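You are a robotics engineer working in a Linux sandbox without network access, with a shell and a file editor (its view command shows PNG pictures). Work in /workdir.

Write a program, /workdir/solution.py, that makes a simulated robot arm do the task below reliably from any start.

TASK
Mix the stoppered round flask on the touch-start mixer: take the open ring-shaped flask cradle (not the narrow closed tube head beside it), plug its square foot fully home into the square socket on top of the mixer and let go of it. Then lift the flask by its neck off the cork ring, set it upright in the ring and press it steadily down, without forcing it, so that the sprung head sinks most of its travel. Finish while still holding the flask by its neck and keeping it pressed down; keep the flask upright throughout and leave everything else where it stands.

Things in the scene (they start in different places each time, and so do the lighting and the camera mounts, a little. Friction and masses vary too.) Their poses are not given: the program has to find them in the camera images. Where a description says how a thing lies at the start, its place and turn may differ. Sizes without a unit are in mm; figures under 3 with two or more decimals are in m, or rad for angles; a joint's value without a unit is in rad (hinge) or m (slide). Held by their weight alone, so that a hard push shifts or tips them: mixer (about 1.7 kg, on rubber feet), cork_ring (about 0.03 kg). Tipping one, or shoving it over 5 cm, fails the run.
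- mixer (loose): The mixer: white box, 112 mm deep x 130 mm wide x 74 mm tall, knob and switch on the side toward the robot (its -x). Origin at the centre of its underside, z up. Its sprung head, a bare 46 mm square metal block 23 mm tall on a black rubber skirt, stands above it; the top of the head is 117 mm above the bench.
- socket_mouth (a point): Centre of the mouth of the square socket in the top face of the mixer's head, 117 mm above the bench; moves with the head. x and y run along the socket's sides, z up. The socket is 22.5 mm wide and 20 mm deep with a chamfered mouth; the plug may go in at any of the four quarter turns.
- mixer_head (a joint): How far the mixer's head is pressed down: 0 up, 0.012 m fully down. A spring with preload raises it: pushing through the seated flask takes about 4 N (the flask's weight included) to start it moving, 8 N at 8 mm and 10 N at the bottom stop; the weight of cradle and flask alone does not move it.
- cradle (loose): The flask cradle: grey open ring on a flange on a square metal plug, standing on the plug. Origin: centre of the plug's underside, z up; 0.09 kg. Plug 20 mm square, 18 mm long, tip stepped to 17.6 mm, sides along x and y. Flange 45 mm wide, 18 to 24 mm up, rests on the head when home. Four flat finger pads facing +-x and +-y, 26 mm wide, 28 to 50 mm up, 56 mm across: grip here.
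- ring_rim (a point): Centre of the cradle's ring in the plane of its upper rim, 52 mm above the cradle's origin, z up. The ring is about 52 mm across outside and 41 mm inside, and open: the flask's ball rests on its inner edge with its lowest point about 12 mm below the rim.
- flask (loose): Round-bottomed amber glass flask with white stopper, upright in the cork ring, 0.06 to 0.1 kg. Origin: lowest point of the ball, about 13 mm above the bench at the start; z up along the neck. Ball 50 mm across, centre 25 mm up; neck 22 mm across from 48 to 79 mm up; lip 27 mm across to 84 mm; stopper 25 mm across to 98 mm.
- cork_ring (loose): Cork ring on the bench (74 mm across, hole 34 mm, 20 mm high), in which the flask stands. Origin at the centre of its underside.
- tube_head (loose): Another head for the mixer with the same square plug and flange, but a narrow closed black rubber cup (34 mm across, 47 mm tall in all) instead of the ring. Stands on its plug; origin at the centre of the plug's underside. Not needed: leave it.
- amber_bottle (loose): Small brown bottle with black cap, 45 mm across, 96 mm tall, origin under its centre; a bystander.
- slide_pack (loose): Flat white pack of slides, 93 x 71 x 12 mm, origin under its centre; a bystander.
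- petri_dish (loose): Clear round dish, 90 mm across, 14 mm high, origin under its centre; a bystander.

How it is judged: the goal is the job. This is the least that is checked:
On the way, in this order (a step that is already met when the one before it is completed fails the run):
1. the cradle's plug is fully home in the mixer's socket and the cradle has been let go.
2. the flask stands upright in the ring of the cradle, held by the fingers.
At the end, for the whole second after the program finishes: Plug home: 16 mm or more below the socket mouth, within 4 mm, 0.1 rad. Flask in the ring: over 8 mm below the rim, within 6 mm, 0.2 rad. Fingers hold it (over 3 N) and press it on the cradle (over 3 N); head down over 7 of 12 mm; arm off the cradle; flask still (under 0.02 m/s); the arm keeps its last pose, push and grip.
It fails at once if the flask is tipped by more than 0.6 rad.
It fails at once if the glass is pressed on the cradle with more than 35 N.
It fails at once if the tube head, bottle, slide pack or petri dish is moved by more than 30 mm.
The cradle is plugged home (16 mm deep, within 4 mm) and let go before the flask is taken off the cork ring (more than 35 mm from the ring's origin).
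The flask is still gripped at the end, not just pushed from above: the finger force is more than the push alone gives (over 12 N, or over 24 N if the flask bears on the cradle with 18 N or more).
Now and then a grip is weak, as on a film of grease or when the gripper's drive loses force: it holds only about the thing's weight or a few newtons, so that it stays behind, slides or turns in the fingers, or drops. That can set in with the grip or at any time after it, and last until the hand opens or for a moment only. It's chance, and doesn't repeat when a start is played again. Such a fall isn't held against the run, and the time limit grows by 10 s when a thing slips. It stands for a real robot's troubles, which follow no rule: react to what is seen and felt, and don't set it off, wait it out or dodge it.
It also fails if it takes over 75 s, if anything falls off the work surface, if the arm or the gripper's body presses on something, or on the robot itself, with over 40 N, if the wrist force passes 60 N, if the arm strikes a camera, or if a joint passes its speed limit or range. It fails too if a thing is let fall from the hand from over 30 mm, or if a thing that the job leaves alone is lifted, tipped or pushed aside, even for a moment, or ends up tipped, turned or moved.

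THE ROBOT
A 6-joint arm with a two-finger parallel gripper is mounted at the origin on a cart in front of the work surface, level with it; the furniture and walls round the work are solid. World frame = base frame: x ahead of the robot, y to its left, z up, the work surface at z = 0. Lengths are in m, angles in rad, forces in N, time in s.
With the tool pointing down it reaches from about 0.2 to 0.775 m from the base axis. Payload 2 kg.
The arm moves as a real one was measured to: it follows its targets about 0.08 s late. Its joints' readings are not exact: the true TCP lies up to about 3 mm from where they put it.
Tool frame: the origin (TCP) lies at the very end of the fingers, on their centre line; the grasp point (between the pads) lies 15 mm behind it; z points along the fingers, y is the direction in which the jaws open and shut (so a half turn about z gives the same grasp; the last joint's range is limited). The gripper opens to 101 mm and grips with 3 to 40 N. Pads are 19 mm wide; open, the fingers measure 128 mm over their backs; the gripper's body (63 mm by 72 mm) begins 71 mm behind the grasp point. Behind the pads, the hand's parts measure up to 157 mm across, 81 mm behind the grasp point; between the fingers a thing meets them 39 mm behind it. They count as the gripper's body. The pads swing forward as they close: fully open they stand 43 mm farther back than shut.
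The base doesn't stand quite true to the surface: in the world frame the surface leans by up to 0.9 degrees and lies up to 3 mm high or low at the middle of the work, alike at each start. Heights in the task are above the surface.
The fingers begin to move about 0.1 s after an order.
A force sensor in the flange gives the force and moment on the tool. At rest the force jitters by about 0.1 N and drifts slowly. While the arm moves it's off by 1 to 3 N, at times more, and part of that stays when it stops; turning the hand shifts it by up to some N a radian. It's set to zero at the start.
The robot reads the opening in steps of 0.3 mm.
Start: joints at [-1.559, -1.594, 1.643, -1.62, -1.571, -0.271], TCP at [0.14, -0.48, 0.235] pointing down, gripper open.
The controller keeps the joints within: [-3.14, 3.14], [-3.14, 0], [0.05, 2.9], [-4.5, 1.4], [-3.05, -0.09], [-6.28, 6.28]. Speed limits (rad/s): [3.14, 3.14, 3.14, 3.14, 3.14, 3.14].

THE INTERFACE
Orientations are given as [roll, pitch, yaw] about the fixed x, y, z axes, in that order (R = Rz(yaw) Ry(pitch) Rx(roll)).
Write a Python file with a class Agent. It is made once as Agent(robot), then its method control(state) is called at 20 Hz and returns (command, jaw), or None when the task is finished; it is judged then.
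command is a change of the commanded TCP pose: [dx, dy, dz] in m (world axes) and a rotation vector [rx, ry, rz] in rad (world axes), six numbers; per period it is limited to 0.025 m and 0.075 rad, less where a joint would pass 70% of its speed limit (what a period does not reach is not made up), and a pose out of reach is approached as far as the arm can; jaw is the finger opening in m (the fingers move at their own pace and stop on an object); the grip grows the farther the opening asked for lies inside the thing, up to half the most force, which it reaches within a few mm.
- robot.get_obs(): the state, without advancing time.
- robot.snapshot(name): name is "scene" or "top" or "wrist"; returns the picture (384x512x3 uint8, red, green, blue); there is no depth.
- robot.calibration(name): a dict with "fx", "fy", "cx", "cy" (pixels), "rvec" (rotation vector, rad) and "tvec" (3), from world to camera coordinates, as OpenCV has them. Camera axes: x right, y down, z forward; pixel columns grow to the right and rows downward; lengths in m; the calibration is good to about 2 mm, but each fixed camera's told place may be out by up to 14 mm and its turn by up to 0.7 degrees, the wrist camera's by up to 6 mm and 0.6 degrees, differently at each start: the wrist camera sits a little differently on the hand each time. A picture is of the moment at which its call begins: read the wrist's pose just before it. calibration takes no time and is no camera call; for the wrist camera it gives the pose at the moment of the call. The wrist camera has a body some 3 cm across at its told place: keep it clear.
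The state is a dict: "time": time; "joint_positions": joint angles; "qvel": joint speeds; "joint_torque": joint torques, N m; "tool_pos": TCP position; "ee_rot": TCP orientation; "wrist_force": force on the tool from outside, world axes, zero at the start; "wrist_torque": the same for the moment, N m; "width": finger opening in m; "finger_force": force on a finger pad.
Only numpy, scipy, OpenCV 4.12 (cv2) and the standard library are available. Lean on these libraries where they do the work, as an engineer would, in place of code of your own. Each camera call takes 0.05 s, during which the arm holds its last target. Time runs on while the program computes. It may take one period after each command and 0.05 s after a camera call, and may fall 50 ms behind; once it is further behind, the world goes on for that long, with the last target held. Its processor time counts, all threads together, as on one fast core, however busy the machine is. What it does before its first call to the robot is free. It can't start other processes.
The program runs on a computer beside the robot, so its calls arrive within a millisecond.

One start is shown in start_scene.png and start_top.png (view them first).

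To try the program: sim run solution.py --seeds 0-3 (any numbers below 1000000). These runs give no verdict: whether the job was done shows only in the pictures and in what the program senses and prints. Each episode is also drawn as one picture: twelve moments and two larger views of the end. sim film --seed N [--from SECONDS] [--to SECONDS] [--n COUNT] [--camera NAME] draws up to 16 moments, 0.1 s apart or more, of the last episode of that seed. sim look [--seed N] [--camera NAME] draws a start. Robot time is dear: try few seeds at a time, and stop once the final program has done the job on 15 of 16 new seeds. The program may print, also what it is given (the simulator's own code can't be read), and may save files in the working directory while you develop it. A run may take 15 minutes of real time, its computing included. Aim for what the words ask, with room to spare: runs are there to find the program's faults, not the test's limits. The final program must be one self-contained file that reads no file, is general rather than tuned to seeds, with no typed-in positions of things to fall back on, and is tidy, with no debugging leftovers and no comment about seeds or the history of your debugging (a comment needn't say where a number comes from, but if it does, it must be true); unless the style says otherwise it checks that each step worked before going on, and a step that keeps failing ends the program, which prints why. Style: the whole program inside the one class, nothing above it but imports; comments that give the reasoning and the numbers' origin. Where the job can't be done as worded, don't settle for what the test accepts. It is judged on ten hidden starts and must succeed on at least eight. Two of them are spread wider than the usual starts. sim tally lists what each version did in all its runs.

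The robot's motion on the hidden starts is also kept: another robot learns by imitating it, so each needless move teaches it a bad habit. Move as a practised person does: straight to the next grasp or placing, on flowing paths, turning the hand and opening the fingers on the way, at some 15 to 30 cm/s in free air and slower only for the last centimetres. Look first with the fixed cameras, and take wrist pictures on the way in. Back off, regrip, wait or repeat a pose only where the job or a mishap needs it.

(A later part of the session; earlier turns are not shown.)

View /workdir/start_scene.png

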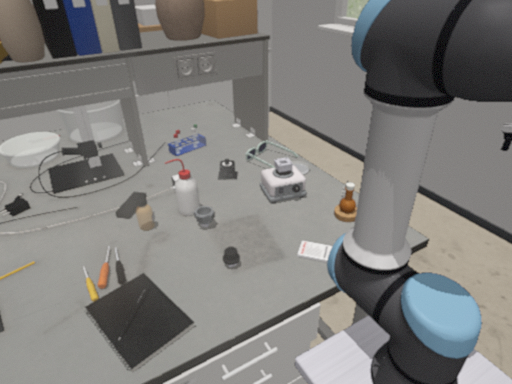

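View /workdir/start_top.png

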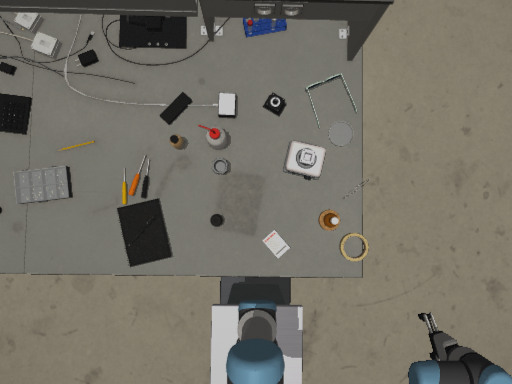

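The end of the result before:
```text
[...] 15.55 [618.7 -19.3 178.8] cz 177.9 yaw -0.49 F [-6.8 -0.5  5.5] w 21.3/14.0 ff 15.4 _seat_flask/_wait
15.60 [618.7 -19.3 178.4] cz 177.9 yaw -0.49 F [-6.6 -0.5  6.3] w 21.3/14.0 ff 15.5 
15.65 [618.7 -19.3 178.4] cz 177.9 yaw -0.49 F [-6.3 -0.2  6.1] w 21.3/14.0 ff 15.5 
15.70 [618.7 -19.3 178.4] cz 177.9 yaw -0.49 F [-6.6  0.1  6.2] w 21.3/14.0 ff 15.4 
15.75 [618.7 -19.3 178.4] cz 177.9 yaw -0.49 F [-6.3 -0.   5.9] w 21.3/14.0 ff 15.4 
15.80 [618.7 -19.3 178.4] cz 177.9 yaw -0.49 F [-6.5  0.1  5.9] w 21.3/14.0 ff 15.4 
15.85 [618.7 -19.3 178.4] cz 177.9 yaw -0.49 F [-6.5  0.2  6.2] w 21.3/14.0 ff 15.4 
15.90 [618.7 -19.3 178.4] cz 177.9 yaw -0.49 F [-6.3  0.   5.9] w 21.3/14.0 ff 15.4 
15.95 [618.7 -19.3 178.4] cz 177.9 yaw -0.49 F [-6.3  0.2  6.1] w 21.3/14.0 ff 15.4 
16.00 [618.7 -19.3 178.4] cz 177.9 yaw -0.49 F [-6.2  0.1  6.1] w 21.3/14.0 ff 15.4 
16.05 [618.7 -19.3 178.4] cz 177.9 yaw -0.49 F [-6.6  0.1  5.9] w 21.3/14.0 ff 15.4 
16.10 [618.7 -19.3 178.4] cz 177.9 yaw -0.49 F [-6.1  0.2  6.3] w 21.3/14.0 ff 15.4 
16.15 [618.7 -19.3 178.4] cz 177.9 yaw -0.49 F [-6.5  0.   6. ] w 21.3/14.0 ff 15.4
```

View /workdir/pics/film_3_0.png

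View /workdir/d/z.png

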